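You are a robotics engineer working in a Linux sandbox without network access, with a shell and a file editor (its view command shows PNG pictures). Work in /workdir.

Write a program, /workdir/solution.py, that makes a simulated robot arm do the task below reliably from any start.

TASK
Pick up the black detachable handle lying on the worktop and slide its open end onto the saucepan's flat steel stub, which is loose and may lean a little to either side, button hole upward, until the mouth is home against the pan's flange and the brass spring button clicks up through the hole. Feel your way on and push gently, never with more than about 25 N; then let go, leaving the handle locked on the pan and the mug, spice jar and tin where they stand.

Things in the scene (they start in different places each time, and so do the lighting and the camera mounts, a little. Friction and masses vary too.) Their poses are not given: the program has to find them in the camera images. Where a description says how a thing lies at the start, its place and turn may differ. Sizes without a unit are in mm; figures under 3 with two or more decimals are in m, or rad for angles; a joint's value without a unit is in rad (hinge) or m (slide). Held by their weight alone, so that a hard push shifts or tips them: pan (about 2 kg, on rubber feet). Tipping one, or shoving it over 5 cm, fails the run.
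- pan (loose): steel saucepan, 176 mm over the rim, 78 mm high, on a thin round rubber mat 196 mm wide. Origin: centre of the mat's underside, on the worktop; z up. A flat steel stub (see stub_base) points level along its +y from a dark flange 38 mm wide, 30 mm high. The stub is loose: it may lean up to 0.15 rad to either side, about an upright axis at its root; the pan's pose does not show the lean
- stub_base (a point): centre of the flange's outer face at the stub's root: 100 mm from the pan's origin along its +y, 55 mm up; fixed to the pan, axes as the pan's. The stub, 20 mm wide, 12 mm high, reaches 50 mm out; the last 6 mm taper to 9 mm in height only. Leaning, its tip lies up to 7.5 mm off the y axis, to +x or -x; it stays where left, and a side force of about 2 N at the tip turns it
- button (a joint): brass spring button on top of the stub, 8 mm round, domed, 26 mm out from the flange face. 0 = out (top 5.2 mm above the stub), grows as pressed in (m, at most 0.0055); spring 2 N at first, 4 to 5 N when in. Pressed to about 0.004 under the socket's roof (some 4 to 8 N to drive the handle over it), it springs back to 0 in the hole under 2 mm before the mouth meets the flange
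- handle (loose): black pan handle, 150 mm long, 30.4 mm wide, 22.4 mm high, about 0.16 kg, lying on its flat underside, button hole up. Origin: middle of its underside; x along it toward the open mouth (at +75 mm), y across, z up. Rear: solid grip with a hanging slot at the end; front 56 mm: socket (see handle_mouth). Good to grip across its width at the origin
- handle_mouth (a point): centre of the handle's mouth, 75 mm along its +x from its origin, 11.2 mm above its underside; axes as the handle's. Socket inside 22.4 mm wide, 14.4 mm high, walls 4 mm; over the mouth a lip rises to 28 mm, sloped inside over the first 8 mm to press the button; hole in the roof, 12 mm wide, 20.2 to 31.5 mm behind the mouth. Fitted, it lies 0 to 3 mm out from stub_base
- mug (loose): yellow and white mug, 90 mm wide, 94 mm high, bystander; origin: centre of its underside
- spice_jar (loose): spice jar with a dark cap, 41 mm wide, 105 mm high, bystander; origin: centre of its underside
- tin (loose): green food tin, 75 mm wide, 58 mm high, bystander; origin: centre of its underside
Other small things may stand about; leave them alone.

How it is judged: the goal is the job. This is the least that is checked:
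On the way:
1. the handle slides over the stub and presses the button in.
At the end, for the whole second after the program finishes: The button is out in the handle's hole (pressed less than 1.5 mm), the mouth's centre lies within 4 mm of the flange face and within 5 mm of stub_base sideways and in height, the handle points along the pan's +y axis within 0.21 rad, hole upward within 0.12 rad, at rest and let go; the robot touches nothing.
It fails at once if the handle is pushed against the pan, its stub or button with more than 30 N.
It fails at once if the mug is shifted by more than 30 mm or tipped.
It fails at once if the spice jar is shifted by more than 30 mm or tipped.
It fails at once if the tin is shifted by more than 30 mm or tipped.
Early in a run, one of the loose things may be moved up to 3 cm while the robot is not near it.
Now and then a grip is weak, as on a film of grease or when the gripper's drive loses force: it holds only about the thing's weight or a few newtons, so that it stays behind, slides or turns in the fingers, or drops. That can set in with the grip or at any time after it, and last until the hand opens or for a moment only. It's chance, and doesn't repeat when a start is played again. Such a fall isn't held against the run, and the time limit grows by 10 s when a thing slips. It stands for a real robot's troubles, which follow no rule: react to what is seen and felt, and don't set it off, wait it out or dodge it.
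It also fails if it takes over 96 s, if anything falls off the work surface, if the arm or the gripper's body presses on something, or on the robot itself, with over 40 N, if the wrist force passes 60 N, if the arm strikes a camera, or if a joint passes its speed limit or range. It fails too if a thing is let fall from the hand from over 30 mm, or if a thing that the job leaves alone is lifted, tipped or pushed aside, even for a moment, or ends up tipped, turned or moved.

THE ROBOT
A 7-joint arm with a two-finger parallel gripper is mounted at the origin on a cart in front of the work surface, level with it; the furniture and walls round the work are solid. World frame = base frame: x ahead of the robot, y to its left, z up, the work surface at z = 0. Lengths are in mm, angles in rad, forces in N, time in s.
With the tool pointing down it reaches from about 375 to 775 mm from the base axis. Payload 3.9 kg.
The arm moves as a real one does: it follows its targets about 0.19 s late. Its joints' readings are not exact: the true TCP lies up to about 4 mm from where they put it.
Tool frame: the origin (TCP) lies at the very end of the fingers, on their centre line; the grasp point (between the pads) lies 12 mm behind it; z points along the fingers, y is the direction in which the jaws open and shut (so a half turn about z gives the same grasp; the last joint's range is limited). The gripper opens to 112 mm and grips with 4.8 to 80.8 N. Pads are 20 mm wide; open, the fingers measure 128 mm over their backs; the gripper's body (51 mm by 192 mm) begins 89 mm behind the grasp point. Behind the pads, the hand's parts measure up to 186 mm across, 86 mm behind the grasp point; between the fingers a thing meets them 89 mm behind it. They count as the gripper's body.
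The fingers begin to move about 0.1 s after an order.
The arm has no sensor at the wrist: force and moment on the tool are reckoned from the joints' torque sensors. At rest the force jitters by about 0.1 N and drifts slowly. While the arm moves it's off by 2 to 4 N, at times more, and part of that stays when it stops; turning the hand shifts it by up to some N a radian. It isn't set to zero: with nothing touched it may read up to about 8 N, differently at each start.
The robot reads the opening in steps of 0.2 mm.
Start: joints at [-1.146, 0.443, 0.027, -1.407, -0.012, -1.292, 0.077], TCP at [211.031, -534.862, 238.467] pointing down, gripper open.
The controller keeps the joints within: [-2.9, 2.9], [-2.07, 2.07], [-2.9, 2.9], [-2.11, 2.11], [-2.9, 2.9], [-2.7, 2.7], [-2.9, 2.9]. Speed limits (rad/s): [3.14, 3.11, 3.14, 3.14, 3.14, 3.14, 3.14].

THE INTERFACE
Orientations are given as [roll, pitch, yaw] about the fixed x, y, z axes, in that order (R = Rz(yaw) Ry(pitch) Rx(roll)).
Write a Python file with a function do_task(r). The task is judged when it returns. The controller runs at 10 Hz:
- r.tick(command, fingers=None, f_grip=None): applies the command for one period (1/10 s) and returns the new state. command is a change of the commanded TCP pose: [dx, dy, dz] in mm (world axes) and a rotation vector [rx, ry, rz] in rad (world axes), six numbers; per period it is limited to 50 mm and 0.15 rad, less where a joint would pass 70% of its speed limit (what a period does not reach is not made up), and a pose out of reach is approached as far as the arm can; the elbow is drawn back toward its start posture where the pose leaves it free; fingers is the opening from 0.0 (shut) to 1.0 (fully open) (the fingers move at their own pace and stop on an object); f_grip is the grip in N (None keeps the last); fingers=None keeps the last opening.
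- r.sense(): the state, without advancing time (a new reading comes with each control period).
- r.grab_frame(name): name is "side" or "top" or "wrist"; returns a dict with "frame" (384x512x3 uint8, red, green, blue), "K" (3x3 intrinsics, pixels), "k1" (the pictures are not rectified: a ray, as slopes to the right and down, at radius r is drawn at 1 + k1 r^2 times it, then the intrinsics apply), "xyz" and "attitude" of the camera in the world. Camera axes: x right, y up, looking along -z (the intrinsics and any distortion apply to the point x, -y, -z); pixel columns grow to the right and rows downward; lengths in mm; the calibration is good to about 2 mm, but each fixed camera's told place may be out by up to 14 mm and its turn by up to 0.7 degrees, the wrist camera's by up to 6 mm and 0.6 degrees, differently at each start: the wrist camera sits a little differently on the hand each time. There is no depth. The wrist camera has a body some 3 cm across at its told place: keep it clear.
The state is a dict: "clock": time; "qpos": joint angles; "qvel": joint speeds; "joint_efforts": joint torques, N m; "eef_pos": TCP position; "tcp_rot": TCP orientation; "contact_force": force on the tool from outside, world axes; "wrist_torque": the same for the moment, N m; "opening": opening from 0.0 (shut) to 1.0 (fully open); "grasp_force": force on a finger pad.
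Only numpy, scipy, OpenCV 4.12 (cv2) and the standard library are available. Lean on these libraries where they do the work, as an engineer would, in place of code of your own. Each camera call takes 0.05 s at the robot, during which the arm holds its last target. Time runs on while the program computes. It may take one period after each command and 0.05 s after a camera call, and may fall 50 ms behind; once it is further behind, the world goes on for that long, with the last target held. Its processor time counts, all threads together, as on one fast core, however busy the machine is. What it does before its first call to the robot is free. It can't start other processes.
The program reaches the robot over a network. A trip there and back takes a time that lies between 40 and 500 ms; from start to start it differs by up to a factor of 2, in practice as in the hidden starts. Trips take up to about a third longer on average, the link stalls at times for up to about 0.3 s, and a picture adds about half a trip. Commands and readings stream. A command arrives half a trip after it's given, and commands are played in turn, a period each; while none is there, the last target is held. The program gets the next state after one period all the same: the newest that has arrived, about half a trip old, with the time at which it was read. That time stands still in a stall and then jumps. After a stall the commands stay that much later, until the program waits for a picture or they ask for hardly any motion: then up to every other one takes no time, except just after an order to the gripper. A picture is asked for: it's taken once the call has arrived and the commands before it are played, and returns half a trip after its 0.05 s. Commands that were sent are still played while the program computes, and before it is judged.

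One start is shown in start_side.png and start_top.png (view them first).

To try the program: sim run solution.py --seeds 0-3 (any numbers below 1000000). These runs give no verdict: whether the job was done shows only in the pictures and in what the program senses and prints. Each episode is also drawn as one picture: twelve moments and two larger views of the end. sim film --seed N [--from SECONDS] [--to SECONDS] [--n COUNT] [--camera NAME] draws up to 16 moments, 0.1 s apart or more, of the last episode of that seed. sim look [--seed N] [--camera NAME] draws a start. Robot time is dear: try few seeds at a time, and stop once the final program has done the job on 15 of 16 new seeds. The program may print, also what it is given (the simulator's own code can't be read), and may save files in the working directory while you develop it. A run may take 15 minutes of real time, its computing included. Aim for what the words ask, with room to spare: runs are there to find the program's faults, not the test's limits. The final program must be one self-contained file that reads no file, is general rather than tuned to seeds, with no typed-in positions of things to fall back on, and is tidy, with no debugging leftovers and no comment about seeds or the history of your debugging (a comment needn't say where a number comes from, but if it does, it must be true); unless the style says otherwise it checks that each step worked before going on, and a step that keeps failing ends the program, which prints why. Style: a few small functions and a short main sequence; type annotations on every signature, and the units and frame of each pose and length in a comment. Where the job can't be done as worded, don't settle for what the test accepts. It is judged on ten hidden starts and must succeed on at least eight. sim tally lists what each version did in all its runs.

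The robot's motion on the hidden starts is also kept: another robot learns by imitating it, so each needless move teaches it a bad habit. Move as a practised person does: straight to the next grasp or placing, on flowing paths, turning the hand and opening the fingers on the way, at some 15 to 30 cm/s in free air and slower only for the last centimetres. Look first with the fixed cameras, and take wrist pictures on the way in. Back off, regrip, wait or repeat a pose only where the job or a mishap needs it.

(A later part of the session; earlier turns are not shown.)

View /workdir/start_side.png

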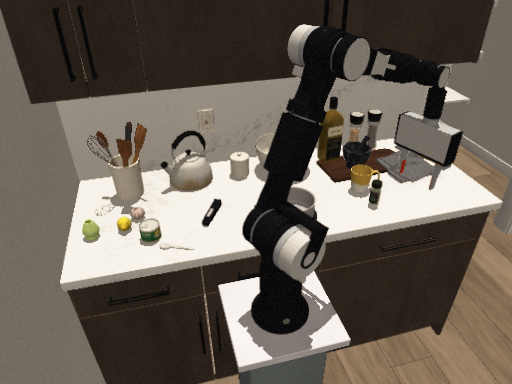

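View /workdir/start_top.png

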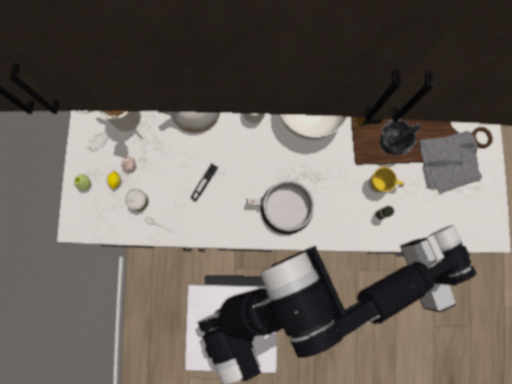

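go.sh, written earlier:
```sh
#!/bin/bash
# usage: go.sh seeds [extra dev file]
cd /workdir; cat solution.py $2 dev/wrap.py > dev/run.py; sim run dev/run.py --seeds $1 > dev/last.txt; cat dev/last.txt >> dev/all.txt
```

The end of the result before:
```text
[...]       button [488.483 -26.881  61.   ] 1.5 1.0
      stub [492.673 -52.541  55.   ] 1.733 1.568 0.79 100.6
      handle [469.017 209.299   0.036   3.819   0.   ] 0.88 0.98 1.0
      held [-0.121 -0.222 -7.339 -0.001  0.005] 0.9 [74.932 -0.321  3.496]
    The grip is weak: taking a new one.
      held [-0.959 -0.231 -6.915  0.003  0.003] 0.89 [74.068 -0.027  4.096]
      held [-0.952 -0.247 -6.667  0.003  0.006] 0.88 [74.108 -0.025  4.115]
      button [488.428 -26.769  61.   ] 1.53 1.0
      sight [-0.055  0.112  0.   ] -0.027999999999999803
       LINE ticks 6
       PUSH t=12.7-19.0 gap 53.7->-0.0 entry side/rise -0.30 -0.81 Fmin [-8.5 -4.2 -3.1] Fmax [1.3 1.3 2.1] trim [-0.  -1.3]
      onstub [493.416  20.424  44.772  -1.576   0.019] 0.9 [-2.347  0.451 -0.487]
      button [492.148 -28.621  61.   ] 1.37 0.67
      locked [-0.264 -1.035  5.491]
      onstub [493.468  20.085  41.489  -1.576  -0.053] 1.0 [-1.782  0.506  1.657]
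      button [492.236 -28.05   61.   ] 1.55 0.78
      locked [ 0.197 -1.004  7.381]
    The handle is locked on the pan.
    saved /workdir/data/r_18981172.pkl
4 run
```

```bash
cd /workdir; sed -i 's/for nm,f,s,i in p\[2:\]/for nm,f,s,i in p[1:]/' dev/show.py; python3 dev/show.py data/r_18987186.pkl data/r_18971205.pkl; sim film --seed 5 --from 10.6 --to 11.4 --n 4 --camera side;  python3 -c "
import pickle,numpy as np
np.set_printoptions(precision=2,suppress=True,linewidth=200)
log,p=pickle.load(open('data/r_18971205.pkl','rb'))
for c,k,st in log[-6:]: print(c[:3],round(st['clock'],2),st['eef_pos'],st['qpos'],st['tcp_rot'])
for n in ('18981172','18987186'):
  log,p=pickle.load(open(f'data/r_{n}.pkl','rb'))
  print([(round(st['clock'],1),round(st['opening']*112),round(st['grasp_force'],1)) for c,k,st in log if st['opening']<.42][-200:])
"
```

View /workdir/m.png

```text
picture: /workdir/pics/part_0_5.png
[ 4.44 -9.44 20.13] 10.8 [536.62 -22.72  81.83] [ 0.31  0.66 -0.43 -1.62  0.32 -0.93  1.54] [ 3.14 -0.   -1.76]
[  4.84 -10.3   21.96] 10.9 [534.69 -26.21  85.7 ] [ 0.3   0.65 -0.42 -1.62  0.3  -0.95  1.54] [ 3.13 -0.   -1.76]
[ 4.44 -9.44 20.13] 10.99 [537.9  -31.42  98.04] [ 0.28  0.63 -0.41 -1.6   0.28 -0.98  1.55] [ 3.13 -0.   -1.76]
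[ 3.23 -6.87 14.64] 11.1 [543.34 -40.24 117.83] [ 0.26  0.61 -0.4  -1.57  0.26 -1.02  1.55] [ 3.14 -0.   -1.76]
[ 1.61 -3.43  7.32] 11.19 [547.74 -48.87 136.15] [ 0.24  0.59 -0.39 -1.54  0.25 -1.06  1.55] [ 3.14 -0.   -1.76]
[ 0.4  -0.86  1.83] 11.29 [552.34 -58.13 155.54] [ 0.21  0.58 -0.38 -1.5   0.23 -1.11  1.55] [ 3.14 -0.   -1.76]
[(7.1, 45, 0.0), (7.6, 30, 7.2), (7.7, 30, 7.2), (7.8, 30, 7.2), (7.9, 30, 7.2), (8.0, 30, 7.2), (8.1, 30, 7.2), (8.2, 30, 7.2), (8.3, 30, 7.2), (8.4, 30, 7.2), (8.5, 34, 0.0), (8.6, 45, 0.0), (8.7, 47, 0.0), (8.9, 45, 0.0), (9.4, 30, 50.0), (9.5, 30, 50.0), (9.6, 30, 50.0), (9.7, 30, 50.0), (9.8, 30, 50.0), (9.9, 30, 50.0), (10.0, 30, 50.0), (10.1, 30, 50.0), (10.2, 30, 50.0), (10.3, 30, 50.0), (10.4, 30, 50.0), (10.5, 30, 50.0), (10.6, 30, 50.0), (10.7, 30, 50.0), (10.8, 30, 50.0), (11.3, 30, 50.0), (11.5, 30, 50.0), (11.5, 30, 50.0), (11.7, 30, 50.0), (11.8, 30, 50.0), (11.9, 30, 50.0), (11.9, 30, 50.0), (12.0, 30, 50.0), (12.2, 30, 50.0), (12.2, 30, 50.0), (12.2, 30, 50.0), (12.5, 30, 50.0), (12.6, 30, 50.0), (12.7, 30, 50.0), (12.7, 30, 50.0), (12.9, 30, 50.0), (13.0, 30, 50.0), (13.1, 30, 50.0), (13.2, 30, 50.0), (13.2, 30, 50.0), (13.3, 30, 50.0), (13.5, 30, 50.0), (13.6, 30, 50.0), (13.7, 30, 50.0), (13.8, 30, 50.0), (13.8, 30, 50.0), (14.0, 30, 50.0), (14.1, 30, 50.0), (14.1, 30, 50.0), (14.2, 30, 50.0), (14.4, 30, 50.0), (14.5, 30, 50.0), (14.6, 30, 50.0), (14.6, 30, 50.0), (14.6, 30, 50.0), (14.9, 30, 50.0), (15.0, 30, 50.0), (15.1, 30, 50.0), (15.1, 30, 50.0), (15.2, 30, 50.0), (15.4, 30, 50.0), (15.5, 30, 50.0), (15.6, 30, 50.0), (15.7, 30, 50.0), (15.7, 30, 50.0), (15.9, 30, 50.0), (15.9, 30, 50.0), (16.1, 30, 50.0), (16.2, 30, 50.0), (16.2, 30, 50.0), (16.4, 30, 50.0), (16.5, 30, 50.0), (16.6, 30, 50.0), (16.6, 30, 50.0), (16.7, 30, 50.0), (16.9, 30, 50.0), (16.9, 30, 50.0), (17.1, 30, 50.0), (17.1, 30, 50.0), (17.2, 30, 50.0), (17.4, 30, 50.0), (17.4, 30, 50.0), (17.6, 30, 50.0), (17.6, 30, 50.0), (17.8, 30, 50.0), (17.9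, 30, 50.0), (17.9, 30, 50.0), (18.1, 30, 50.0), (18.1, 30, 50.0), (18.3, 30, 50.0), (18.4, 30, 50.0), (18.5, 30, 50.0), (18.5, 30, 50.0), (18.7, 30, 50.0), (18.8, 30, 50.0), (18.9, 30, 50.0), (19.0, 30, 50.0), (19.1, 30, 50.0), (19.6, 30, 50.0), (19.7, 30, 50.0), (19.8, 30, 50.0), (19.9, 34, 0.0), (20.0, 42, 0.0)]
[(6.9, 44, 0.0), (7.0, 32, 0.0), (7.3, 30, 50.0), (7.4, 30, 50.0), (7.5, 30, 50.0), (7.6, 30, 50.0), (7.7, 30, 50.0), (7.8, 30, 50.0), (7.9, 30, 50.0), (8.0, 30, 50.0), (8.1, 30, 50.0), (8.2, 30, 50.0), (8.3, 30, 50.0), (8.4, 30, 50.0), (8.5, 30, 50.0), (8.6, 30, 50.0), (8.7, 30, 50.0), (8.8, 30, 50.0), (8.9, 30, 50.0), (9.0, 30, 50.0), (9.1, 30, 50.0), (9.5, 30, 50.0), (9.6, 30, 50.0), (9.6, 30, 50.0), (9.8, 30, 50.0), (9.8, 30, 50.0), (10.0, 30, 50.0), (10.0, 30, 50.0), (10.2, 30, 50.0), (10.3, 30, 50.0), (10.4, 30, 50.0), (10.4, 30, 50.0), (10.5, 30, 50.0), (10.7, 30, 50.0), (10.8, 30, 50.0), (10.8, 30, 50.0), (10.9, 30, 50.0), (11.1, 30, 50.0), (11.2, 30, 50.0), (11.3, 30, 50.0), (11.3, 30, 50.0), (11.5, 30, 50.0), (11.6, 30, 50.0), (11.7, 30, 50.0), (11.8, 30, 50.0), (11.9, 30, 50.0), (11.9, 30, 50.0), (12.0, 30, 50.0), (12.2, 30, 50.0), (12.2, 30, 50.0), (12.4, 30, 50.0), (12.5, 30, 50.0), (12.6, 30, 50.0), (12.7, 30, 50.0), (12.8, 30, 50.0), (12.9, 30, 50.0), (12.9, 30, 50.0), (13.1, 30, 50.0), (13.2, 30, 50.0), (13.3, 30, 50.0), (13.3, 30, 50.0), (13.4, 30, 50.0), (13.6, 30, 50.0), (13.6, 30, 50.0), (13.7, 30, 50.0), (13.8, 30, 50.0), (13.9, 30, 50.0), (14.1, 30, 50.0), (14.2, 30, 50.0), (14.3, 30, 50.0), (14.4, 30, 50.0), (14.5, 30, 50.0), (14.6, 30, 50.0), (14.7, 30, 50.0), (14.8, 30, 50.0), (14.9, 30, 50.0), (14.9, 30, 50.0), (15.1, 30, 50.0), (15.2, 30, 50.0), (15.2, 30, 50.0), (15.3, 30, 50.0), (15.5, 30, 50.0), (15.6, 30, 50.0), (15.7, 30, 50.0), (15.8, 30, 50.0), (15.8, 30, 50.0), (16.2, 30, 50.0), (16.3, 30, 50.0), (16.4, 35, 0.0), (16.5, 45, 0.0), (18.0, 44, 0.0), (18.1, 32, 0.0), (18.5, 30, 5.6), (18.6, 30, 5.5), (18.7, 30, 5.5), (18.8, 30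, 5.5), (18.9, 30, 5.5), (19.0, 30, 5.5), (19.1, 30, 5.5), (19.2, 30, 5.5), (19.3, 35, 0.0), (19.4, 44, 0.0), (19.7, 45, 0.0), (19.8, 33, 0.0), (20.2, 30, 50.0), (20.3, 30, 50.0), (20.4, 30, 50.0), (20.5, 30, 50.0), (20.6, 30, 50.0), (20.7, 30, 50.0), (20.8, 30, 50.0), (21.2, 30, 50.0), (21.3, 30, 50.0), (21.4, 35, 0.0), (21.5, 46, 0.0)]
```

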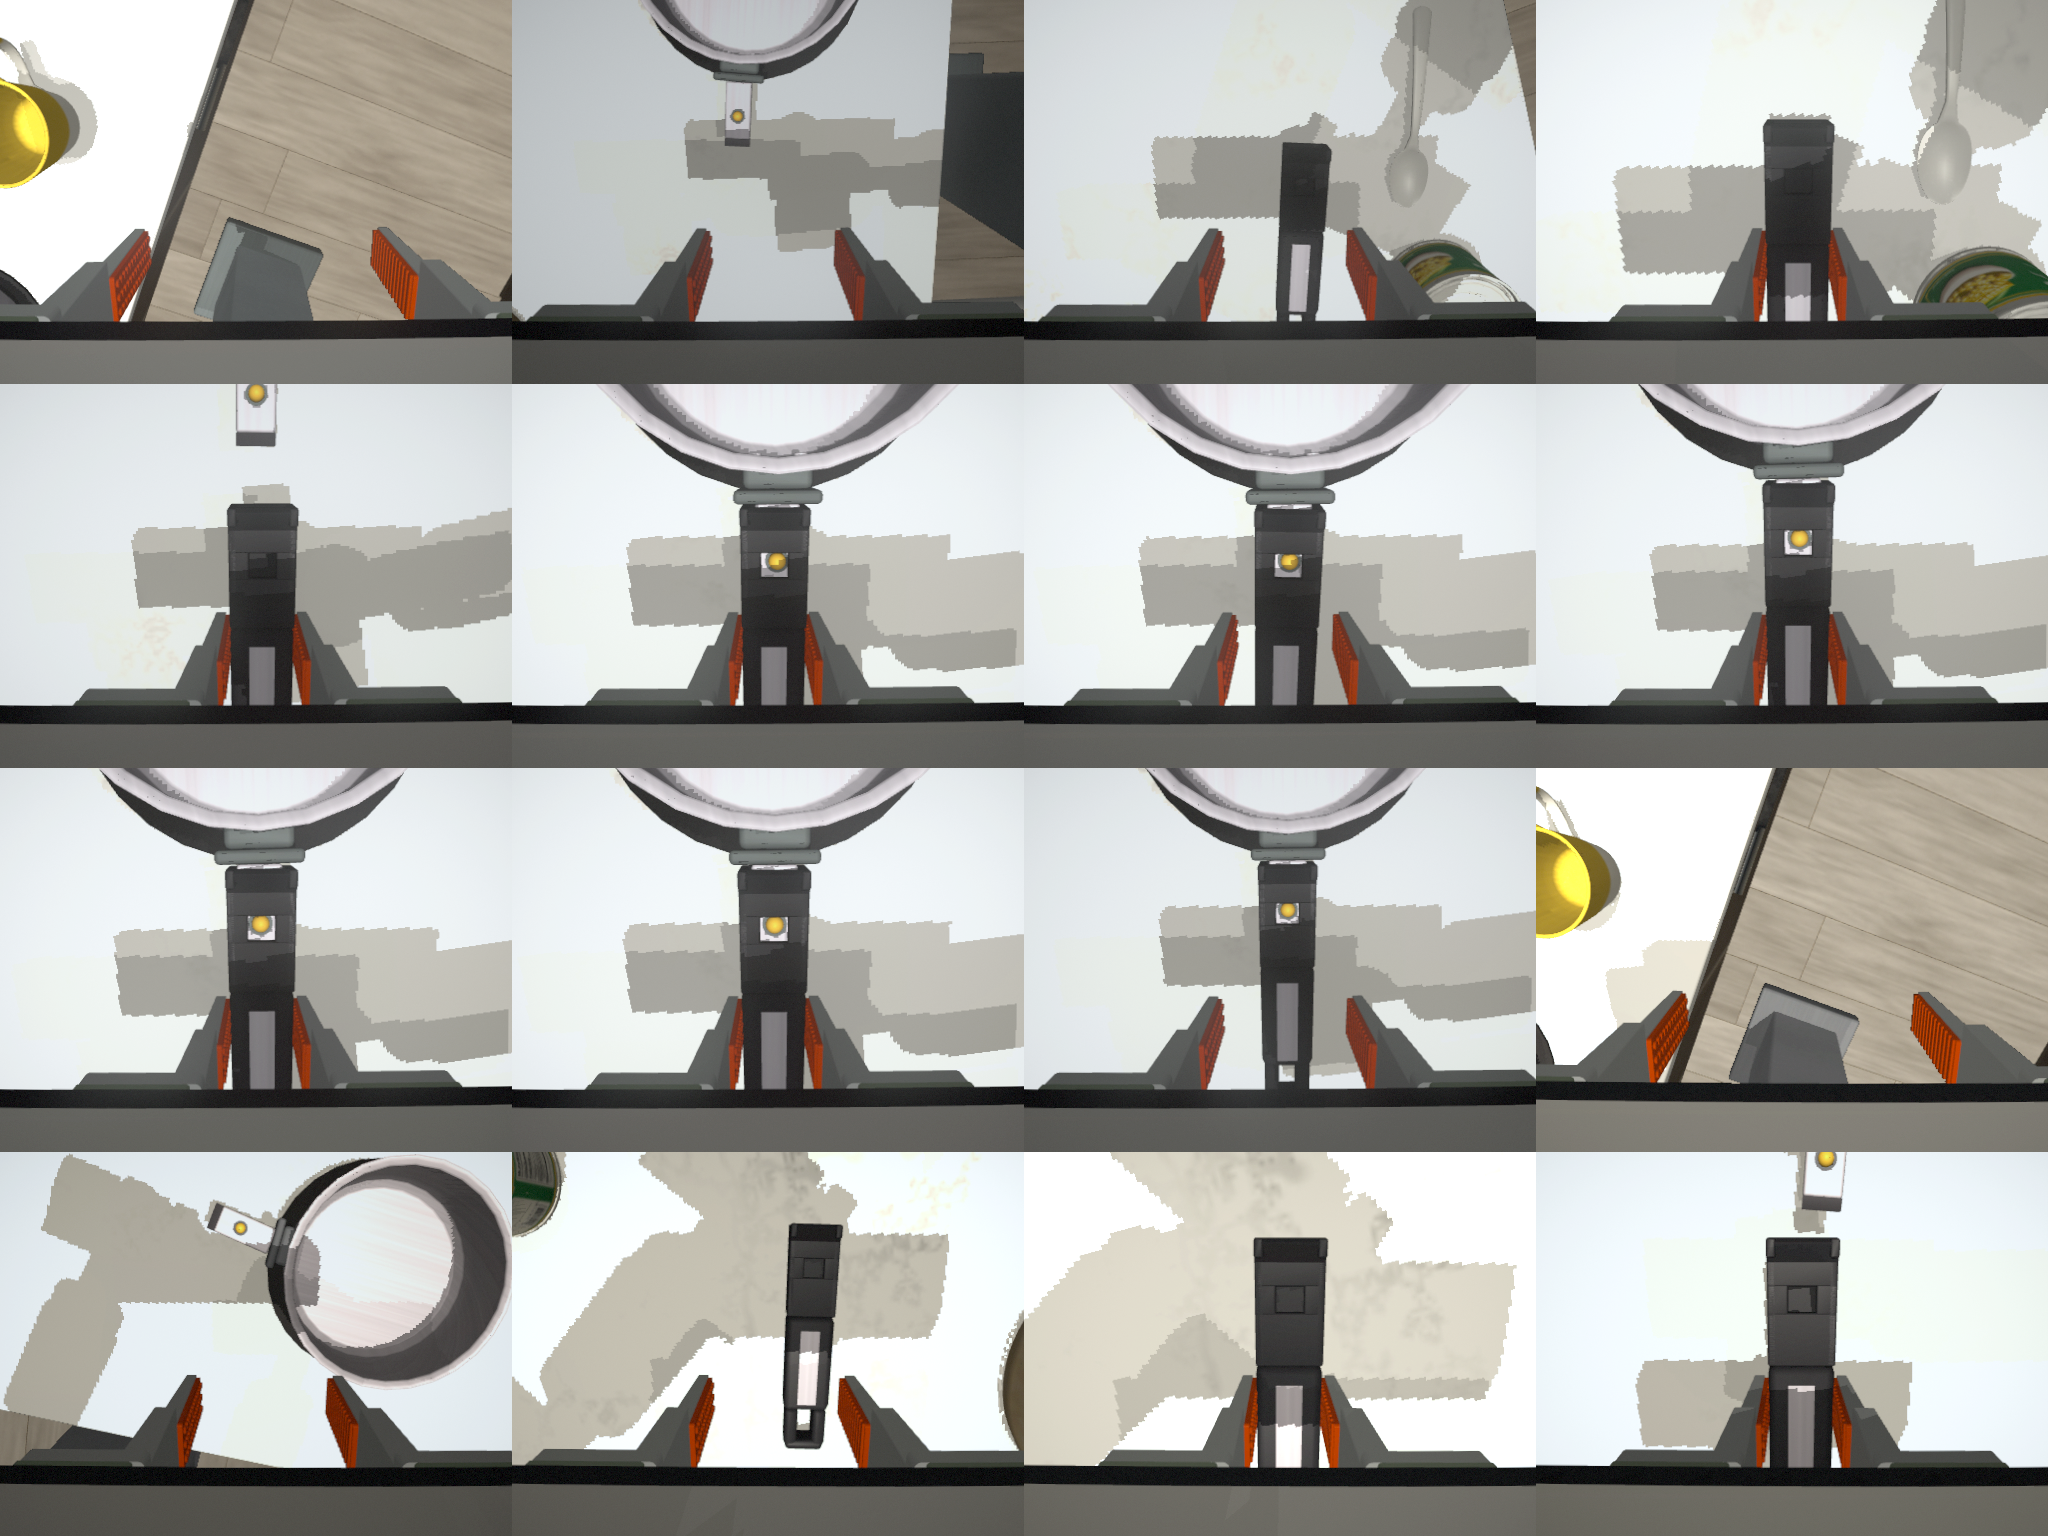

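```bash
cd /workdir; cat > dev/fk.py <<'E'
import sys,glob,pickle;sys.path.insert(0,'.')
import numpy as np,cv2
from solution import *
np.set_printoptions(precision=2,suppress=True,linewidth=200)
Q=[];P=[]
for n in glob.glob('data/r_*.pkl'):
    log,p=pickle.load(open(n,'rb'))
    for c,k,s in log[::6]: Q.append(s['qpos']);P.append(s['eef_pos'])
def frames(q,sg=(1,1,-1,1)):
    R=Rotation.identity();out=[R]
    for a,v in zip('zyzyzyz',q*[1,1,1,-1,1,-1,1]): R=R*Rotation.from_euler(a,v); out.append(R)
    return out
A=np.array([np.hstack([f.as_matrix() for f in [frames(q)[i] for i in (0,1,3,5,7)]]) for q in Q]).reshape(-1,15)
x,*_=np.linalg.lstsq(A,np.ravel(P),rcond=1e-4); print(x.reshape(-1,3),np.abs(A@x-np.ravel(P)).max())
X=x.reshape(-1,3)
if __name__=='__main__':
  d=pickle.load(open(glob.glob('data/p0*')[0],'rb')); s=d['s']; F=frames(s['qpos']); W=s['eef_pos']-F[7].apply(X[4]); print(W)
  o=[]
  for nm in ('top','side'):
    f=d[nm]; im=cv2.resize(f['frame'],None,fx=6,fy=6,interpolation=cv2.INTER_CUBIC); im=(255*(im/255.)**.55).astype('u1')
    for ax,col in zip(np.eye(3),((255,0,0),(0,255,0),(0,0,255))):
        for t in range(-120,121,20):
            q=project(f,W+F[5].apply(ax*t))*6+2.5; cv2.circle(im,tuple(q.astype(int)),3,col,-1)
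    c=(project(f,W)*6).astype(int); o.append(im[c[1]-330:c[1]+330,c[0]-450:c[0]+300])
  cv2.imwrite('m.png',np.hstack(o)[...,::-1])
  log,p=pickle.load(open('data/r_18971205.pkl','rb')); s=log[-1][2]; F=frames(s['qpos']); print(s['eef_pos'],F[5].as_matrix())
E
python3 dev/fk.py; sim film --seed 5 --from 11.0 --to 11.4 --n 4 --camera top
```

View /workdir/m.png

View /workdir/pics/film_7_5.png

```text
[[ -0.    -0.   138.31]
 [ -0.    76.4  138.31]
 [  0.   -68.71 465.62]
 [ -0.   -46.3  386.9 ]
 [ -0.     0.   351.41]] 8.668621376273222e-13
[ 211.12 -534.98  589.25]
[552.34 -58.13 155.54] [[-0.44  0.21  0.87]
 [ 0.09  0.98 -0.19]
 [-0.89 -0.   -0.45]]
picture: /workdir/pics/part_1_5.png
```

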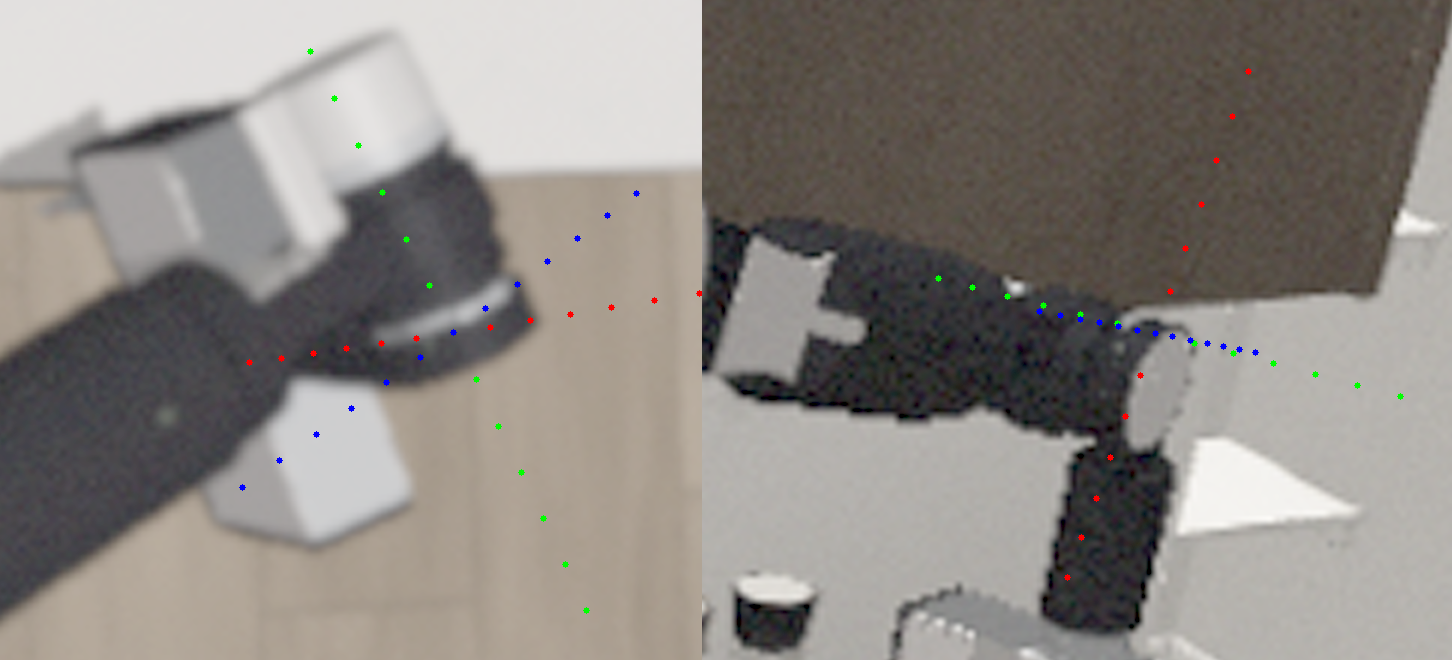

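```text
The path /workdir/pics/film_7_5.png does not exist. Please provide a valid path.
```

```bash
cd /workdir; cat > dev/t7.py <<'E'
import sys,glob,pickle;sys.path.insert(0,'.')
from solution import *
np.set_printoptions(precision=2,suppress=True,linewidth=200)
o=[]
for n in (18414300,18976639,18739221,18736728,18987186,18971205,18981172):
    log,p=pickle.load(open(f'data/r_{n}.pkl','rb'))
    class R:
        def sense(s): return p[1][2]
        def grab_frame(s,n): return p[1][1]
    arm=Arm(R()); arm.mount=arm.told_mount
    fr=p[1][1]['frame']; g=fr.mean((1,2)); row=280+gaussian_filter1d(g,4)[280:].argmin()
    view,grid=plan_view(arm.in_hand(p[1][1]),np.array([0,0,10.]),(30,80),.4)
    red=(view[...,0]-view[...,1])>0.25*(view[...,0]+view[...,1]+10)
    c=[]
    for side in (1,-1):
        pad=grid[red&(np.abs(side*grid[...,1]-58)<18)]; tip=np.percentile(pad[:,0],99); q=pad[pad[:,0]>tip-15]; c.append(q.mean(0)); print(len(q),end=' ')
    h,_=fit_outline(arm.in_hand({**p[4][1],'frame':p[4][1]['frame'][:row-12]}),HELD_HANDLE,-GRASP+[-8*(n==18987186)-2,0,0,0,0],[5,8,8,.05,.01],(14,8,4,2))
    print(n,row,(c[0]+c[1])/2,(c[0]-c[1])/2,'held',h,round(_,2),p[4][2]['eef_pos'][2].round(1))
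    v=view.astype('u1'); v[red]=(0,255,0); o.append(np.hstack([view.astype('u1'),v]))
cv2.imwrite('m.png',np.hstack(o)[...,::-1])
E
python3 dev/t7.py | grep -v mount
```

View /workdir/m.png

```text
902 1038 18414300 364 [-2.05 -0.84 10.  ] [-0.56 59.37  0.  ] held [-1.14 -1.07 -5.6  -0.01 -0.01] 0.9 6.6
945 975 18976639 358 [-0.87  4.86 10.  ] [-0.28 59.29  0.  ] held [-3.41  4.74 -6.75 -0.    0.  ] 0.9 6.5
892 954 18739221 361 [-1.97 -0.4  10.  ] [ 0.   58.55  0.  ] held [-3.26 -0.39 -8.08 -0.01  0.  ] 0.9 6.2
911 1057 18736728 352 [ 1.03  0.71 10.  ] [-0.26 59.88  0.  ] held [ 2.58  0.58 -4.85 -0.01  0.  ] 0.9 6.3
925 1018 18987186 330 [ 4.21  0.79 10.  ] [-0.61 58.    0.  ] held [-10.91   0.5  -12.25  -0.     0.  ] 0.86 6.6
983 1088 18971205 324 [ 6.5 -0.8 10. ] [ 0.01 58.74  0.  ] held [  4.98  -0.87 -10.12  -0.    -0.  ] 0.9 6.4
924 1043 18981172 360 [-0.15 -1.13 10.  ] [-0.57 60.36  0.  ] held [-0.61 -1.26 -4.02 -0.    0.  ] 0.9 6.9
```

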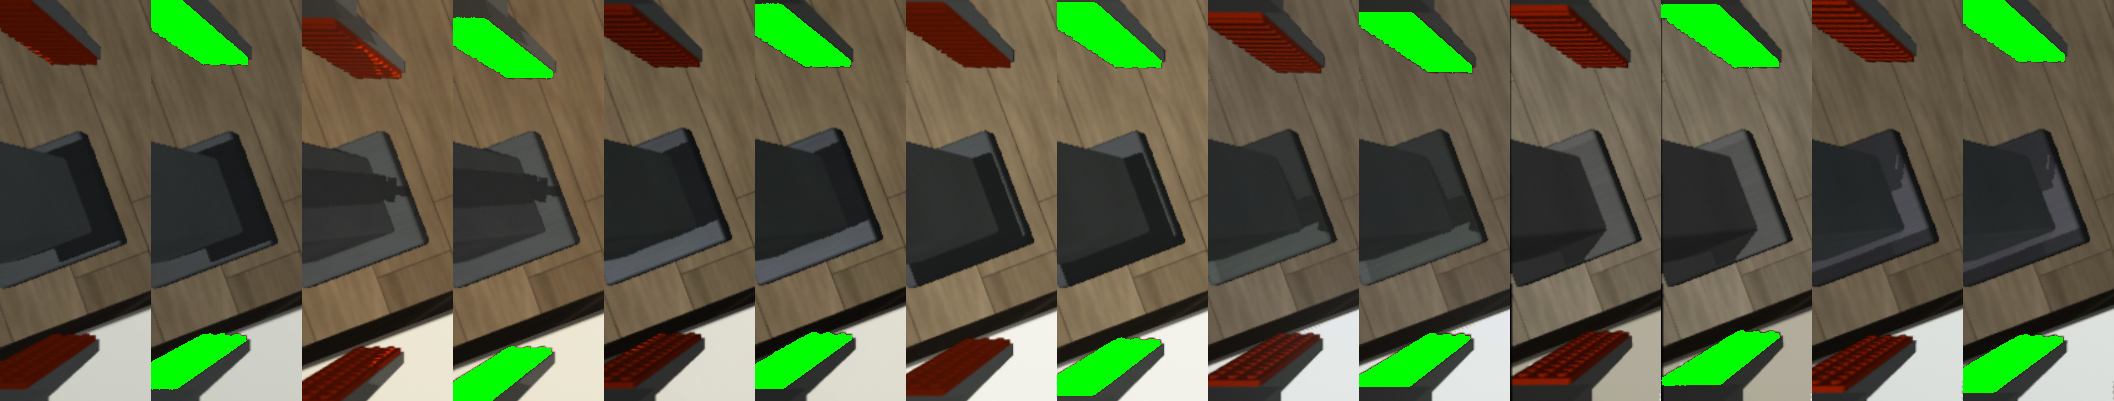

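```bash
cd /workdir; python3 - <<'E'
s=open('solution.py').read()
def rep(a,b):
    global s
    assert s.count(a)==1,(s.count(a),a)
    s=s.replace(a,b)
def block(a,b,new):
    global s
    i=s.index(a); j=s.index(b,i); s=s[:i]+new+s[j:]
block("HIGH_X_LIMIT =","GRASP = np",'''LOW_Z, HIGH_X_LIMIT = 80.0, 500.0  # the wrist clears the wall cupboards with the TCP below this z or behind this x
PAD_TIP = np.array([0.5, 59.3, 10.0])  # hand frame: where the end of the open left pad appears on the plane z = 10
''')
rep("SURVEY_Z, HOVER_Z, LIFT_Z = 190.0, 80.0, 85.0","SURVEY_Z, HOVER_Z, LIFT_Z = 190.0, 72.0, 76.0")
rep("LOOK_RISE = 30.0","LOOK_RISE = 27.0")
rep("LOOK_GAP, ENTRY_GAP = 53.0, 54.0","LOOK_GAP, ENTRY_GAP = 52.0, 54.0")
rep("MOUTH = np.array([75.0, 0.0, 11.2])\n","MOUTH = np.array([75.0, 0.0, 11.2])\nSOCKET_PLAY = 2.4  # socket height less stub height\n")
rep("STUB_LENGTH, STUB_Z, STUB_TOP = 50.0, 55.0, 61.0","STUB_LENGTH, STUB_TAPER, STUB_Z, STUB_TOP = 50.0, 6.0, 55.0, 61.0")
# visibility
rep('''    seen = (contrast.max(1) > 0.06) & ((pixels > 2) & (pixels < [grey.shape[1] - 3, HAND_ROW])).all(1)
''','''    seen = (contrast.max(1) > 0.06) & in_view(pic, pixels)
''')
rep('''def colours_at(''','''def in_view(pic: Picture, pixels: Array) -> Array:
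    return ((pixels > 2) & (pixels < np.array(pic["frame"].shape[1::-1]) - 3)).all(1)


def colours_at(''')
rep('''    """Refine a pose, each part of which is known to about `spread`; also give the share of the outline that fits."""''',
'''    """Refine a pose whose parts are known to about `spread`; also give the share of the outline in view that fits."""''')
rep('''    return guess + best * spread, float((np.abs(misfit(best)[:-5]) < 0.9).sum() / len(seen))''',
'''    expected = max(in_view(pic, found).sum(), len(found) / 2)
    return guess + best * spread, float((np.abs(misfit(best)[:-5]) < 0.9).sum() / expected)''')
block("        self.mount = self.told_mount\n","    @property\n    def pose",'''        self.mount = self.told_mount
        # The gripper's body, whose edge is a black band, fills the bottom of every wrist picture.
        self.clear_rows = 280 + int(gaussian_filter1d(pic["frame"].mean((1, 2)), 4.0)[280:].argmin()) - 13
        self.calibrate(pic)

    def calibrate(self, pic: Picture) -> None:
        """Correct the camera's place so that the ends of the open red pads appear where they are."""
        middle = PAD_TIP * [1, 0, 1]
        view, grid = plan_view(self.in_hand(pic), middle, (30, 76), 0.4)
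        redness = (view[..., 0] - view[..., 1]) / (view[..., 0] + view[..., 1] + 10)
        red = redness > max(0.25, np.percentile(redness[np.abs(grid[..., 1]) < 40], 90) + 0.08)
        pads = [grid[red & (side * grid[..., 1] > 40)] for side in (1, -1)]
        if min(map(len, pads)) < 500:
            return
        left, right = (pad[pad[:, 0] > np.percentile(pad[:, 0], 99) - 15].mean(0) for pad in pads)
        mount = middle + 2 * PAD_TIP[1] / (left - right)[1] * (self.told_mount - (left + right) / 2)
        print('  mount', mount - self.told_mount, self.clear_rows, [len(p) for p in pads])  # DEV
        if np.linalg.norm(mount - self.told_mount) < 14:
            self.mount = mount

''')
rep('''        """A wrist picture with the corrected camera pose (world)."""''','''        """A wrist picture, cut off at the gripper's body, with the corrected camera pose (world)."""''')
rep('''        return {**pic, "xyz": pic["xyz"] + hand.apply(self.mount - self.told_mount)}''',
'''        xyz = pic["xyz"] + hand.apply(self.mount - self.told_mount)
        return {**pic, "frame": pic["frame"][:self.clear_rows], "xyz": xyz}''')
block("def raised(","# ---------------------------------------------------------------- the steps",'''def raised(pose: Array, z: float) -> Array:
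    """The upright hand pose (world) over `pose` with the TCP at height z (mm), held back from the cupboards."""
    return np.r_[min(pose[0], HIGH_X_LIMIT) if z > LOW_Z else pose[0], pose[1], z, pose[3], 0.0]


def route(start: Array, goal: Array) -> list[Leg]:
    """Fast legs between two hand poses (world), changing height behind the cupboards' edge."""
    low, high = sorted((start, goal), key=lambda pose: pose[2])
    if high[2] <= LOW_Z or low[0] <= HIGH_X_LIMIT + 15:
        return [(goal, FAST)]
    via = low + 0.35 * (high - low)
    via[[0, 2]] = HIGH_X_LIMIT + 15, LOW_Z
    return [(via, FAST), (goal, FAST)]


''')
rep("Picture = dict[str, Any]\n","Picture = dict[str, Any]\nLeg = tuple[Array, float]  # a hand pose (world) and the speed (mm/s) at which to go there\n")
rep("*legs: tuple[Array, float],","*legs: Leg,")
rep("Move through (hand pose in the world, speed in mm/s) legs, with","Move through the legs with")
rep("-> list[tuple[Array, float]]:","-> list[Leg]:")
rep("arm.glide((raised(hand, z), FAST), opening=opening, carrying=opening is None)","arm.glide(*route(arm.target, raised(hand, z)), opening=opening, carrying=opening is None)")
rep('''        arm.glide((raised(guess, z), FAST), opening=OPEN_WIDE)''','''        behind = compose(guess, np.array([-18.0, 0, 0, 0, 0]))  # centres the handle in the picture
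        arm.glide(*route(arm.target, raised(behind, z)), opening=OPEN_WIDE)''')
rep('''    arm.glide((raised(grasp, 50.0 if near else HOVER_Z), FAST), (raised(grasp, GRASP[2] + 7), SLOW),
              (grasp, SLOW / 3), opening=OPEN_NARROW)''','''    arm.glide(*route(arm.target, raised(grasp, 48.0 if near else HOVER_Z)), (raised(grasp, GRASP[2] + 7), SLOW),
              (grasp, SLOW / 3), opening=OPEN_NARROW)''')
rep("near = np.linalg.norm((grasp - arm.target)[:2]) < 45","near = np.linalg.norm((grasp - arm.target)[:2]) < 55")
block("        for _ in range(6):\n            if not arm.firm","        if arm.empty or seen",'''        for _ in range(6):
            if not (arm.empty or arm.state["grasp_force"] > 1):
                arm.hold(1)
        if not arm.firm:
            arm.hold(2)
        rough, _ = search_outline(pic, HELD_HANDLE, handle[:3], (90, 90), 1.5, arm.pose[3:4])
        along = (rough - arm.pose)[:3] @ heading(arm.pose[3])
        seen = measure_hold(arm, pic, np.array([along, 0, -GRASP[2], 0, 0]), (7.0, 4.0, 2.0))
''')
rep('''        arm.hold(4, OPEN_NARROW)
    raise Failure("the gripper''','''        arm.hold(3, OPEN_NARROW)
    raise Failure("the gripper''')
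rep('''    if overlap <= 0:
        return [(raised(arm.target, LIFT_Z), FAST)]
    clear = arm.target + np.r_[(overlap + 10) * heading(stub.yaw), 0, 0]
    return [(raised(clear, GRASP[2] + 8), SLOW), (raised(clear, LIFT_Z), FAST)]''','''    clear = arm.target + np.r_[max(overlap, 0.0) * heading(stub.yaw), 0, 0]
    draw_out = [(raised(clear, GRASP[2] + 8), SLOW)] if overlap > 0 else []
    return [*draw_out, (raised(clear, LIFT_Z - 10), FAST), (raised(clear, LIFT_Z), SLOW)]''')
block("def sight_stub","def swing",'''def sight_stub(pic: Picture, stub: Stub) -> Stub | None:
    """The stub, placed anew by its button in a close wrist picture; None if it is not seen or the pan has turned."""
    button = find_button(pic, stub.root + BUTTON_OUT * heading(stub.yaw), 40.0)
    if button is None:
        return None
    root = np.r_[(button - BUTTON_OUT * heading(stub.yaw))[:2], STUB_Z]
    print('  sight', root - stub.root, stub_direction(pic, button, stub.yaw, 0.3) - stub.yaw)  # DEV
    moved = np.linalg.norm(root - stub.root) > 8
    if moved and abs(stub_direction(pic, button, stub.yaw, 0.3) - stub.yaw) > 0.03:
        return None
    return stub._replace(root=root)


def carry(arm: Arm, held: Array, seen: Array, stub: Stub) -> Stub:
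    """Bring the mouth just above and before the stub's tip, check the hold, and measure the stub from there."""
    for attempt in range(3):
        goal = hand_for(on_line(stub, LOOK_GAP, stub.yaw, rise=LOOK_RISE), held)
        legs = route(arm.target, goal) if attempt else [*lift_off(arm, held, stub), (goal, FAST)]
        arm.glide(*legs, carrying=True)
        arm.hold(1)
        pic = arm.look()
        check_hold(arm, pic, seen)
        sighted = sight_stub(pic, stub)
        if sighted is not None:
            return sighted
        print("The pan is not where it was: looking again.")
        stub = survey_stub(arm, stub.root + BUTTON_OUT * heading(stub.yaw), stub.axis, arm.target[3], 75.0, None)
    raise Failure("the stub is not where the pictures put it")


''')
rep('''        if home or reached < -4 or np.linalg.norm(force) > JAM_FORCE or (at_tip and -force[0] > BUMP_FORCE):
            break
        lead = 4.0 if at_tip else np.interp(reached, [1.0, 6.0], [3.5, 6.0])
        gap = min(gap, max(gap - CREEP * PERIOD, reached - lead))
        trim = trim + 0.03 * (force[1:] - np.clip(force[1:], -4, 4))
''','''        if home or reached < -4 or -force[0] > (BUMP_FORCE if at_tip else JAM_FORCE):
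            break
        if np.linalg.norm(force[1:]) < 10:
            lead = 4.0 if at_tip else np.interp(reached, [1.0, 6.0], [3.5, 6.0])
            gap = min(gap, max(gap - CREEP * PERIOD, reached - lead))
        trim = trim + np.clip(0.03 * (force[1:] - np.clip(force[1:], -4, 4)), -0.2, 0.2)
''')
rep("    for _ in range(250):","    for _ in range(200):")
rep('''    """The handle's pose (world) if a wrist picture shows it well onto the stub."""''','''    """The handle's pose (world), as the camera sees it, if a wrist picture shows it well onto the stub."""''')
rep('''    if share < 0.45 or gap > STUB_LENGTH - 15 or abs(side) > 6 or abs(rise) > 8:
        return None
    return pose - [0, 0, rise, 0, 0]''','''    return pose if share > 0.45 and gap < STUB_LENGTH - 15 and abs(side) < 6 and abs(rise) < 8 else None''')
rep('''    return button is not None and np.linalg.norm((button - home)[:2]) < play''','''    return button is not None and bool((np.abs(turn(handle).inv().apply(button - home)[:2]) < [play, 2.2]).all())''')
block("    arm.glide((compose(handle, GRASP), SLOW / 2))","def slide_home",'''    gap = mouth_offset(handle, stub, handle[3] + np.pi)[0]
    # Left alone, the handle sags through the socket's play, about the middle of the length that is on the stub.
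    engaged = STUB_LENGTH - STUB_TAPER - max(gap, 0.0)
    handle[4] = -SOCKET_PLAY / engaged
    handle[2] += STUB_Z - place(handle, MOUTH - [engaged / 2, 0, 0])[2]
    arm.glide((compose(handle, GRASP), SLOW / 2))
    arm.hold(2)
    rest = arm.state["contact_force"]
    held, _ = close_on(arm, handle)
    trim = np.array([0.0, (arm.target - arm.pose)[2]])
    arm.glide((hand_for(on_line(stub, gap, swing(stub, gap), *trim), held), CREEP), carrying=True)
    return push(arm, held, stub, trim - [0, ENTRY_DIP], rest)[1]


''')
rep("arm.glide((raised(arm.target, arm.target[2] + 50), FAST))","arm.glide((raised(arm.target, LOW_Z), SLOW))")
open('solution.py','w').write(s)
E
cat > dev/t8.py <<'E'
import sys,glob,pickle;sys.path.insert(0,'.')
from solution import *
np.set_printoptions(precision=3,suppress=True,linewidth=200)
for n,look,on in ((18987186,5,[6,7,11]),(18971205,5,[]),(18981172,6,[7,8]),(18976639,5,[6,7])):
    log,p=pickle.load(open(f'data/r_{n}.pkl','rb'))
    class R:
        i=1
        def sense(s): return p[s.i][2]
        def grab_frame(s,n): return p[s.i][1]
    r=R(); arm=Arm(r)
    def L(i): r.i=i; return arm.look()
    h,pan=survey_scene(p[0][1]); b=glimpse_button(p[0][1],pan,h); st=find_stub(L(2),b,bearing(b-pan[:3]))
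    h=find_handle(L(3),h); pic=L(4); arm.target=np.r_[arm.state['eef_pos'],h[3],0]
    rough, _ = search_outline(pic, HELD_HANDLE, h[:3], (90, 90), 1.5, arm.pose[3:4])
    along = (rough - arm.pose)[:3] @ heading(arm.pose[3])
    seen = measure_hold(arm, pic, np.array([along, 0, -GRASP[2], 0, 0]), (7.0, 4.0, 2.0))
    measure_hold(arm,L(look),seen,(3,2)); st=sight_stub(L(look),st) or st
    for i in on: pic=L(i); h=handle_on_stub(pic,st); print(locked(pic,h,1.5))
E
python3 dev/t8.py
```

```text
  mount [-1.88  -0.701  3.786] 317 [3004, 3562]
  top [463.5   316.      0.      4.363   0.   ] 0.68 [ 447.5 -212.     0.     0.     0. ] 0.73
  button [478.071 -88.378  61.   ] 1.41 0.92
  stub [ 476.864 -114.35    55.   ] 1.524 1.464 0.94 100.3
  handle [463.159 339.592  -1.777   4.338   0.   ] 0.81 0.99 1.0
  held [-12.791  -0.214  -8.237   0.      0.008] 1.0 [62.297 -0.187  2.356]
  held [-12.869  -0.256  -8.302   0.001   0.01 ] 1.0 [62.24  -0.205  2.141]
  button [478.661 -88.871  61.   ] 1.02 0.83
  sight [ 0.59  -0.493  0.   ] -0.015999999999999792
  onstub [485.486 -39.217  42.655  -1.681   0.012] 1.0 [ 0.921 -0.352 -2.051]
  button [478.574 -89.287  61.   ] 1.47 0.53
  locked [ 1.302 -1.351  7.753]
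True
  onstub [485.75  -39.772  40.304  -1.702  -0.022] 0.99 [ 0.774 -1.613 -1.857]
  button [478.721 -89.341  61.   ] 1.34 0.56
  locked [ 1.505 -0.473  8.395]
False
  onstub [484.646 -40.228  39.412  -1.681  -0.054] 1.0 [ 0.662 -1.045 -0.384]
  button [479.075 -88.815  61.   ] 1.4 0.72
  locked [ 0.992 -0.203  7.735]
True
  mount [-5.296  0.862  1.804] 311 [3172, 3507]
  top [563.5   252.      0.      1.396   0.   ] 0.65 [ 503.5 -252.     0.     0.     0. ] 0.76
  button [ 514.64 -122.71   61.  ] 1.71 1.0
  stub [ 509.54  -148.205   55.   ] 1.373 1.535 0.93 100.6
  handle [583.937 240.087  -1.662   1.329   0.   ] 0.88 1.0 1.0
  held [-0.315 -0.024 -8.4   -0.001 -0.006] 1.0 [74.618 -0.108  3.239]
  held [-0.2   -0.106 -8.242 -0.001 -0.009] 1.0 [74.699 -0.145  3.614]
  button [533.107 -86.526  61.   ] 0.32 0.19
  mount [-0.726  1.083 -3.211] 347 [3023, 3080]
  top [483.5  208.     0.     3.84   0.  ] 0.65 [ 487.5 -160.     0.     0.     0. ] 0.7
  button [489.114 -25.845  61.   ] 1.48 1.0
  stub [493.304 -51.505  55.   ] 1.733 1.568 0.95 100.5
  handle [469.985 210.059   0.269   3.819   0.   ] 0.88 0.99 1.0
  held [-1.334 -0.18  -7.091 -0.001  0.005] 1.0 [73.722 -0.282  3.729]
  held [-2.157 -0.205 -6.349  0.003  0.006] 1.0 [72.912  0.006  4.376]
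  button [488.327 -25.563  61.   ] 1.52 1.0
  sight [-0.786  0.282  0.   ] -0.0239999999999998
  onstub [493.506  21.659  45.031  -1.576   0.02 ] 1.0 [-2.322  0.642 -0.267]
  button [492.234 -27.38   61.   ] 1.36 0.67
  locked [-0.283 -1.039  5.744]
True
  onstub [493.557  21.309  41.755  -1.576  -0.053] 1.0 [-1.764  0.697  1.916]
  button [492.348 -26.795  61.   ] 1.55 0.75
  locked [ 0.062 -0.982  5.467]
True
  mount [ 1.392 -4.86   0.091] 345 [2459, 3274]
  top [475.5   176.      0.      2.443   0.   ] 0.67 [ 487.5 -244.     0.     0.     0. ] 0.77
  button [ 474.118 -137.832   61.   ] 0.94 0.97
  stub [ 478.085 -163.527   55.   ] 1.724 1.763 0.96 100.3
  handle [481.226 139.99    0.523   2.54    0.   ] 0.85 0.98 1.0
  held [-2.019 -0.12  -6.502 -0.     0.008] 1.0 [73.065 -0.136  4.122]
  held [-2.002 -0.234 -6.057 -0.001  0.012] 1.0 [73.13  -0.279  4.219]
  button [ 477.108 -133.783   61.   ] 0.93 0.94
  sight [2.99  4.048 0.   ] -0.007999999999999785
  onstub [466.487 -86.323  44.539  -1.377   0.01 ] 0.98 [-0.511 -0.248 -0.005]
  button [ 475.67 -134.23   61.  ] 1.09 0.75
  locked [-0.387 -0.201  5.744]
True
  onstub [467.522 -86.424  41.635  -1.385  -0.057] 0.97 [0.057 0.157 2.066]
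  button [ 475.884 -133.674   61.   ] 1.05 0.5
  locked [ 0.002 -0.498  5.416]
True
```

```bash
cd /workdir; python3 - <<'E'
s=open('solution.py').read()
def rep(a,b):
    global s
    assert s.count(a)==1,(s.count(a),a)
    s=s.replace(a,b)
rep("- 3)).all(1)","- 3)).all(-1)")
rep('''    brass = cv2.GaussianBlur(np.log((view[..., 0] + 6) / (view[..., 2] + 6)), (0, 0), 1.0)
''','''    brass = np.log((view[..., 0] + 6) / (view[..., 2] + 6)) * in_view(pic, project(pic, grid))
    brass = cv2.GaussianBlur(brass, (0, 0), 1.0)
''')
rep("GRASP = np.array([0.0,","GRASP = np.array([2.0,")
rep('''        arm.hold(1)
        pic = arm.look()
        check_hold''','''        arm.hold(2)
        pic = arm.look()
        check_hold''')
open('solution.py','w').write(s)
E
python3 dev/t8.py | grep -A1 button | grep -v onstub| head -40;  dev/go.sh 4,5,7,8 ; python3 dev/sum.py
```

```text
  button [478.071 -88.378  61.   ] 1.41 0.92
  stub [ 476.864 -114.35    55.   ] 1.524 1.464 0.94 100.3
--
  button [478.661 -88.871  61.   ] 1.41 0.83
  sight [ 0.59  -0.493  0.   ] -0.015999999999999792
--
  button [478.574 -89.287  61.   ] 1.47 0.53
  locked [ 1.302 -1.351  7.753]
--
  button [478.721 -89.341  61.   ] 1.34 0.56
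  locked [ 1.505 -0.473  8.395]
--
  button [479.075 -88.815  61.   ] 1.4 0.72
  locked [ 0.992 -0.203  7.735]
--
  button [ 514.64 -122.71   61.  ] 1.71 1.0
  stub [ 509.54  -148.205   55.   ] 1.373 1.535 0.93 100.6
--
  button [ 517.279 -120.276   61.   ] 1.36 0.76
  sight [2.639 2.434 0.   ] 0.05200000000000027
--
  button [489.114 -25.845  61.   ] 1.48 1.0
  stub [493.304 -51.505  55.   ] 1.733 1.568 0.95 100.5
--
  button [488.327 -25.563  61.   ] 1.52 1.0
  sight [-0.786  0.282  0.   ] -0.0239999999999998
--
  button [492.234 -27.38   61.   ] 1.36 0.67
  locked [-0.283 -1.039  5.744]
--
  button [492.348 -26.795  61.   ] 1.55 0.75
  locked [ 0.062 -0.982  5.467]
--
  button [ 474.118 -137.832   61.   ] 0.94 0.97
  stub [ 478.085 -163.527   55.   ] 1.724 1.763 0.96 100.3
--
  button [ 477.108 -133.783   61.   ] 0.93 0.94
  sight [2.99  4.048 0.   ] -0.007999999999999785
--
  button [ 475.67 -134.23   61.  ] 1.09 0.75
seed 4: ran (18.55 s, 0.13 s of it while the program computed)
  peaks (forces smoothed over 0.04 s; joint_speed as a share of its limit): {'wrist_N': 8.37, 'joint_speed': 0.27}
      mount [-1.884 -0.699  3.779] 317 [3006, 3561]
      top [463.5   316.      0.      4.363   0.   ] 0.68 [ 447.5 -212.     0.     0.     0. ] 0.73
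      button [478.053 -88.405  61.   ] 1.42 0.89
      stub [ 476.742 -114.372   55.   ] 1.52 1.465 0.93 100.3
      handle [463.295 339.312  -1.773   4.338   0.   ] 0.8 0.99 1.0
      held [-2.764 -0.234 -8.598  0.001 -0.001] 1.0 [72.221 -0.128  2.703]
      held [-2.849 -0.242 -8.366  0.002  0.005] 1.0 [72.204 -0.126  2.471]
      button [478.502 -88.943  61.   ] 1.33 0.83
      sight [ 0.449 -0.538  0.   ] -0.015999999999999792
       LINE ticks 5
       PUSH t=11.0-15.7 gap 53.6->-0.3 entry side/rise -1.07 -1.18 Fmin [-6.3 -1.  -0.8] Fmax [2.1 2.  4.3] trim [ 0.  -1.4]
      onstub [485.05  -41.795  42.577  -1.677   0.015] 0.99 [-1.618  0.091 -2.313]
      button [478.906 -90.575  61.   ] 1.22 0.56
      locked [-0.116 -0.956  7.935]
      onstub [484.919 -42.219  39.406  -1.674  -0.051] 1.0 [-1.234  0.177 -0.605]
      button [478.934 -90.154  61.   ] 1.37 0.53
      locked [ 0.33  -1.001  7.917]
    The handle is locked on the pan.
    saved /workdir/data/r_19231565.pkl
seed 5: ran (19.65 s, 0.12 s of it while the program computed)
  peaks (forces smoothed over 0.04 s; joint_speed as a share of its limit): {'wrist_N': 6.57, 'joint_speed': 0.32}
      mount [-5.288  0.901  1.809] 311 [3166, 3503]
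      top [563.5   252.      0.      1.396   0.   ] 0.65 [ 503.5 -252.     0.     0.     0. ] 0.76
      button [ 514.677 -122.662   61.   ] 1.73 1.0
      stub [ 509.577 -148.157   55.   ] 1.373 1.534 0.93 100.7
      handle [583.954 240.     -2.201   1.329   0.   ] 0.88 1.0 1.0
      held [-1.679 -0.012 -8.688 -0.002  0.   ] 1.0 [73.321 -0.155  2.505]
      held [-1.601 -0.087 -8.502 -0.001  0.001] 0.98 [73.409 -0.161  2.631]
      button [ 517.297 -120.089   61.   ] 1.75 1.0
      sight [2.621 2.574 0.   ] 0.012000000000000233
       LINE ticks 10
       PUSH t=12.4-16.8 gap 53.5->-0.2 entry side/rise 0.22 -0.37 Fmin [-3.5 -0.5 -1. ] Fmax [4.1 4.4 4.4] trim [ 0.1 -1.1]
      onstub [514.877 -71.213  41.84   -1.606  -0.005] 1.0 [-0.523  0.04  -1.578]
      button [ 513.749 -120.683   61.   ] 1.39 0.75
      locked [0.576 0.627 7.707]
      onstub [517.059 -16.718  31.178  -1.609  -0.1  ] 0.86 [55.458 -0.031 -5.162]
    Stopped: after letting go, the button is not seen in the handle's hole.
    saved /workdir/data/r_19232067.pkl
seed 7: ran (19.46 s, 0.16 s of it while the program computed)
  peaks (forces smoothed over 0.04 s; joint_speed as a share of its limit): {'wrist_N': 7.88, 'joint_speed': 0.3}
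      mount [-0.645 -2.248 -1.17 ] 337 [2782, 3493]
      top [523.5   216.      0.      5.934   0.   ] 0.68 [ 523.5 -164.     0.     0.     0. ] 0.78
      button [547.365 -27.591  61.   ] 1.55 0.92
      stub [545.123 -53.494  55.   ] 1.484 1.506 0.98 100.2
      handle [516.317 223.065   0.188   6.015   0.   ] 0.87 0.95 1.0
      held [-1.19  -0.157 -7.522  0.005  0.   ] 1.0 [73.812  0.246  3.652]
      held [-1.221 -0.178 -7.278  0.005  0.006] 1.0 [73.842  0.22   3.489]
      button [550.824 -27.91   61.   ] 1.56 0.83
      sight [ 3.459 -0.319  0.   ] -0.027999999999999803
       LINE ticks 5
       PUSH t=10.3-16.4 gap 53.6->0.0 entry side/rise -0.97 -3.21 Fmin [-3.2 -0.8 -0.7] Fmax [2.9 3.1 4.4] trim [ 0.  -1.4]
      onstub [553.271  20.675  43.262  -1.635   0.003] 0.98 [-0.401 -0.079 -0.785]
      button [550.024 -28.798  61.   ] 1.34 0.67
      locked [ 0.52  -0.079  6.702]
      onstub [553.226  20.705  40.96   -1.635  -0.045] 1.0 [ 0.249 -0.158  0.557]
      button [550.121 -27.556  61.   ] 1.46 0.86
      locked [0.222 0.005 6.621]
    The handle is locked on the pan.
    saved /workdir/data/r_19237745.pkl
seed 8: ran (21.55 s, 0.12 s of it while the program computed)
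  peaks (forces smoothed over 0.04 s; joint_speed as a share of its limit): {'wrist_N': 8.95, 'joint_speed': 0.46}
      mount [ 0.407 -2.503 -0.681] 343 [2737, 3400]
      top [447.5   188.      0.      4.014   0.   ] 0.66 [ 455.5 -256.     0.     0.     0. ] 0.74
      button [ 438.708 -119.635   61.   ] 1.59 1.0
      stub [ 445.547 -144.719   55.   ] 1.837 1.74 0.88 118.7
      button [ 438.255 -120.001   61.   ] 1.44 0.94
      stub [ 443.78  -145.407   55.   ] 1.785 1.712 0.95 100.4
      handle [465.559 205.529  -0.429   4.097   0.   ] 0.87 0.98 1.0
      held [-2.472 -0.067 -7.136 -0.001  0.012] 1.0 [72.655 -0.177  3.18 ]
      held [-2.526 -0.083 -7.329 -0.001  0.011] 1.0 [72.591 -0.176  3.057]
      button [ 438.517 -120.775   61.   ] 1.81 0.89
      sight [ 0.262 -0.774  0.   ] 2.220446049250313e-16
       LINE ticks 7
       PUSH t=11.9-18.4 gap 53.7->0.6 entry side/rise 0.54 -0.69 Fmin [-9.  -3.2 -1.7] Fmax [0.5 1.6 3.9] trim [ 0.  -1.4]
      onstub [433.469 -73.374  43.911  -1.43    0.016] 0.99 [-1.601 -0.238 -1.099]
      button [ 440.171 -121.877   61.   ] 1.68 0.81
      locked [-0.319 -0.18   6.676]
      onstub [433.206 -73.715  41.207  -1.429  -0.048] 1.0 [-1.102 -0.48   1.012]
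      button [ 439.951 -121.6     61.   ] 1.77 0.81
      locked [ 0.257 -0.094  6.237]
    The handle is locked on the pan.
    saved /workdir/data/r_19242372.pkl
4 run
```

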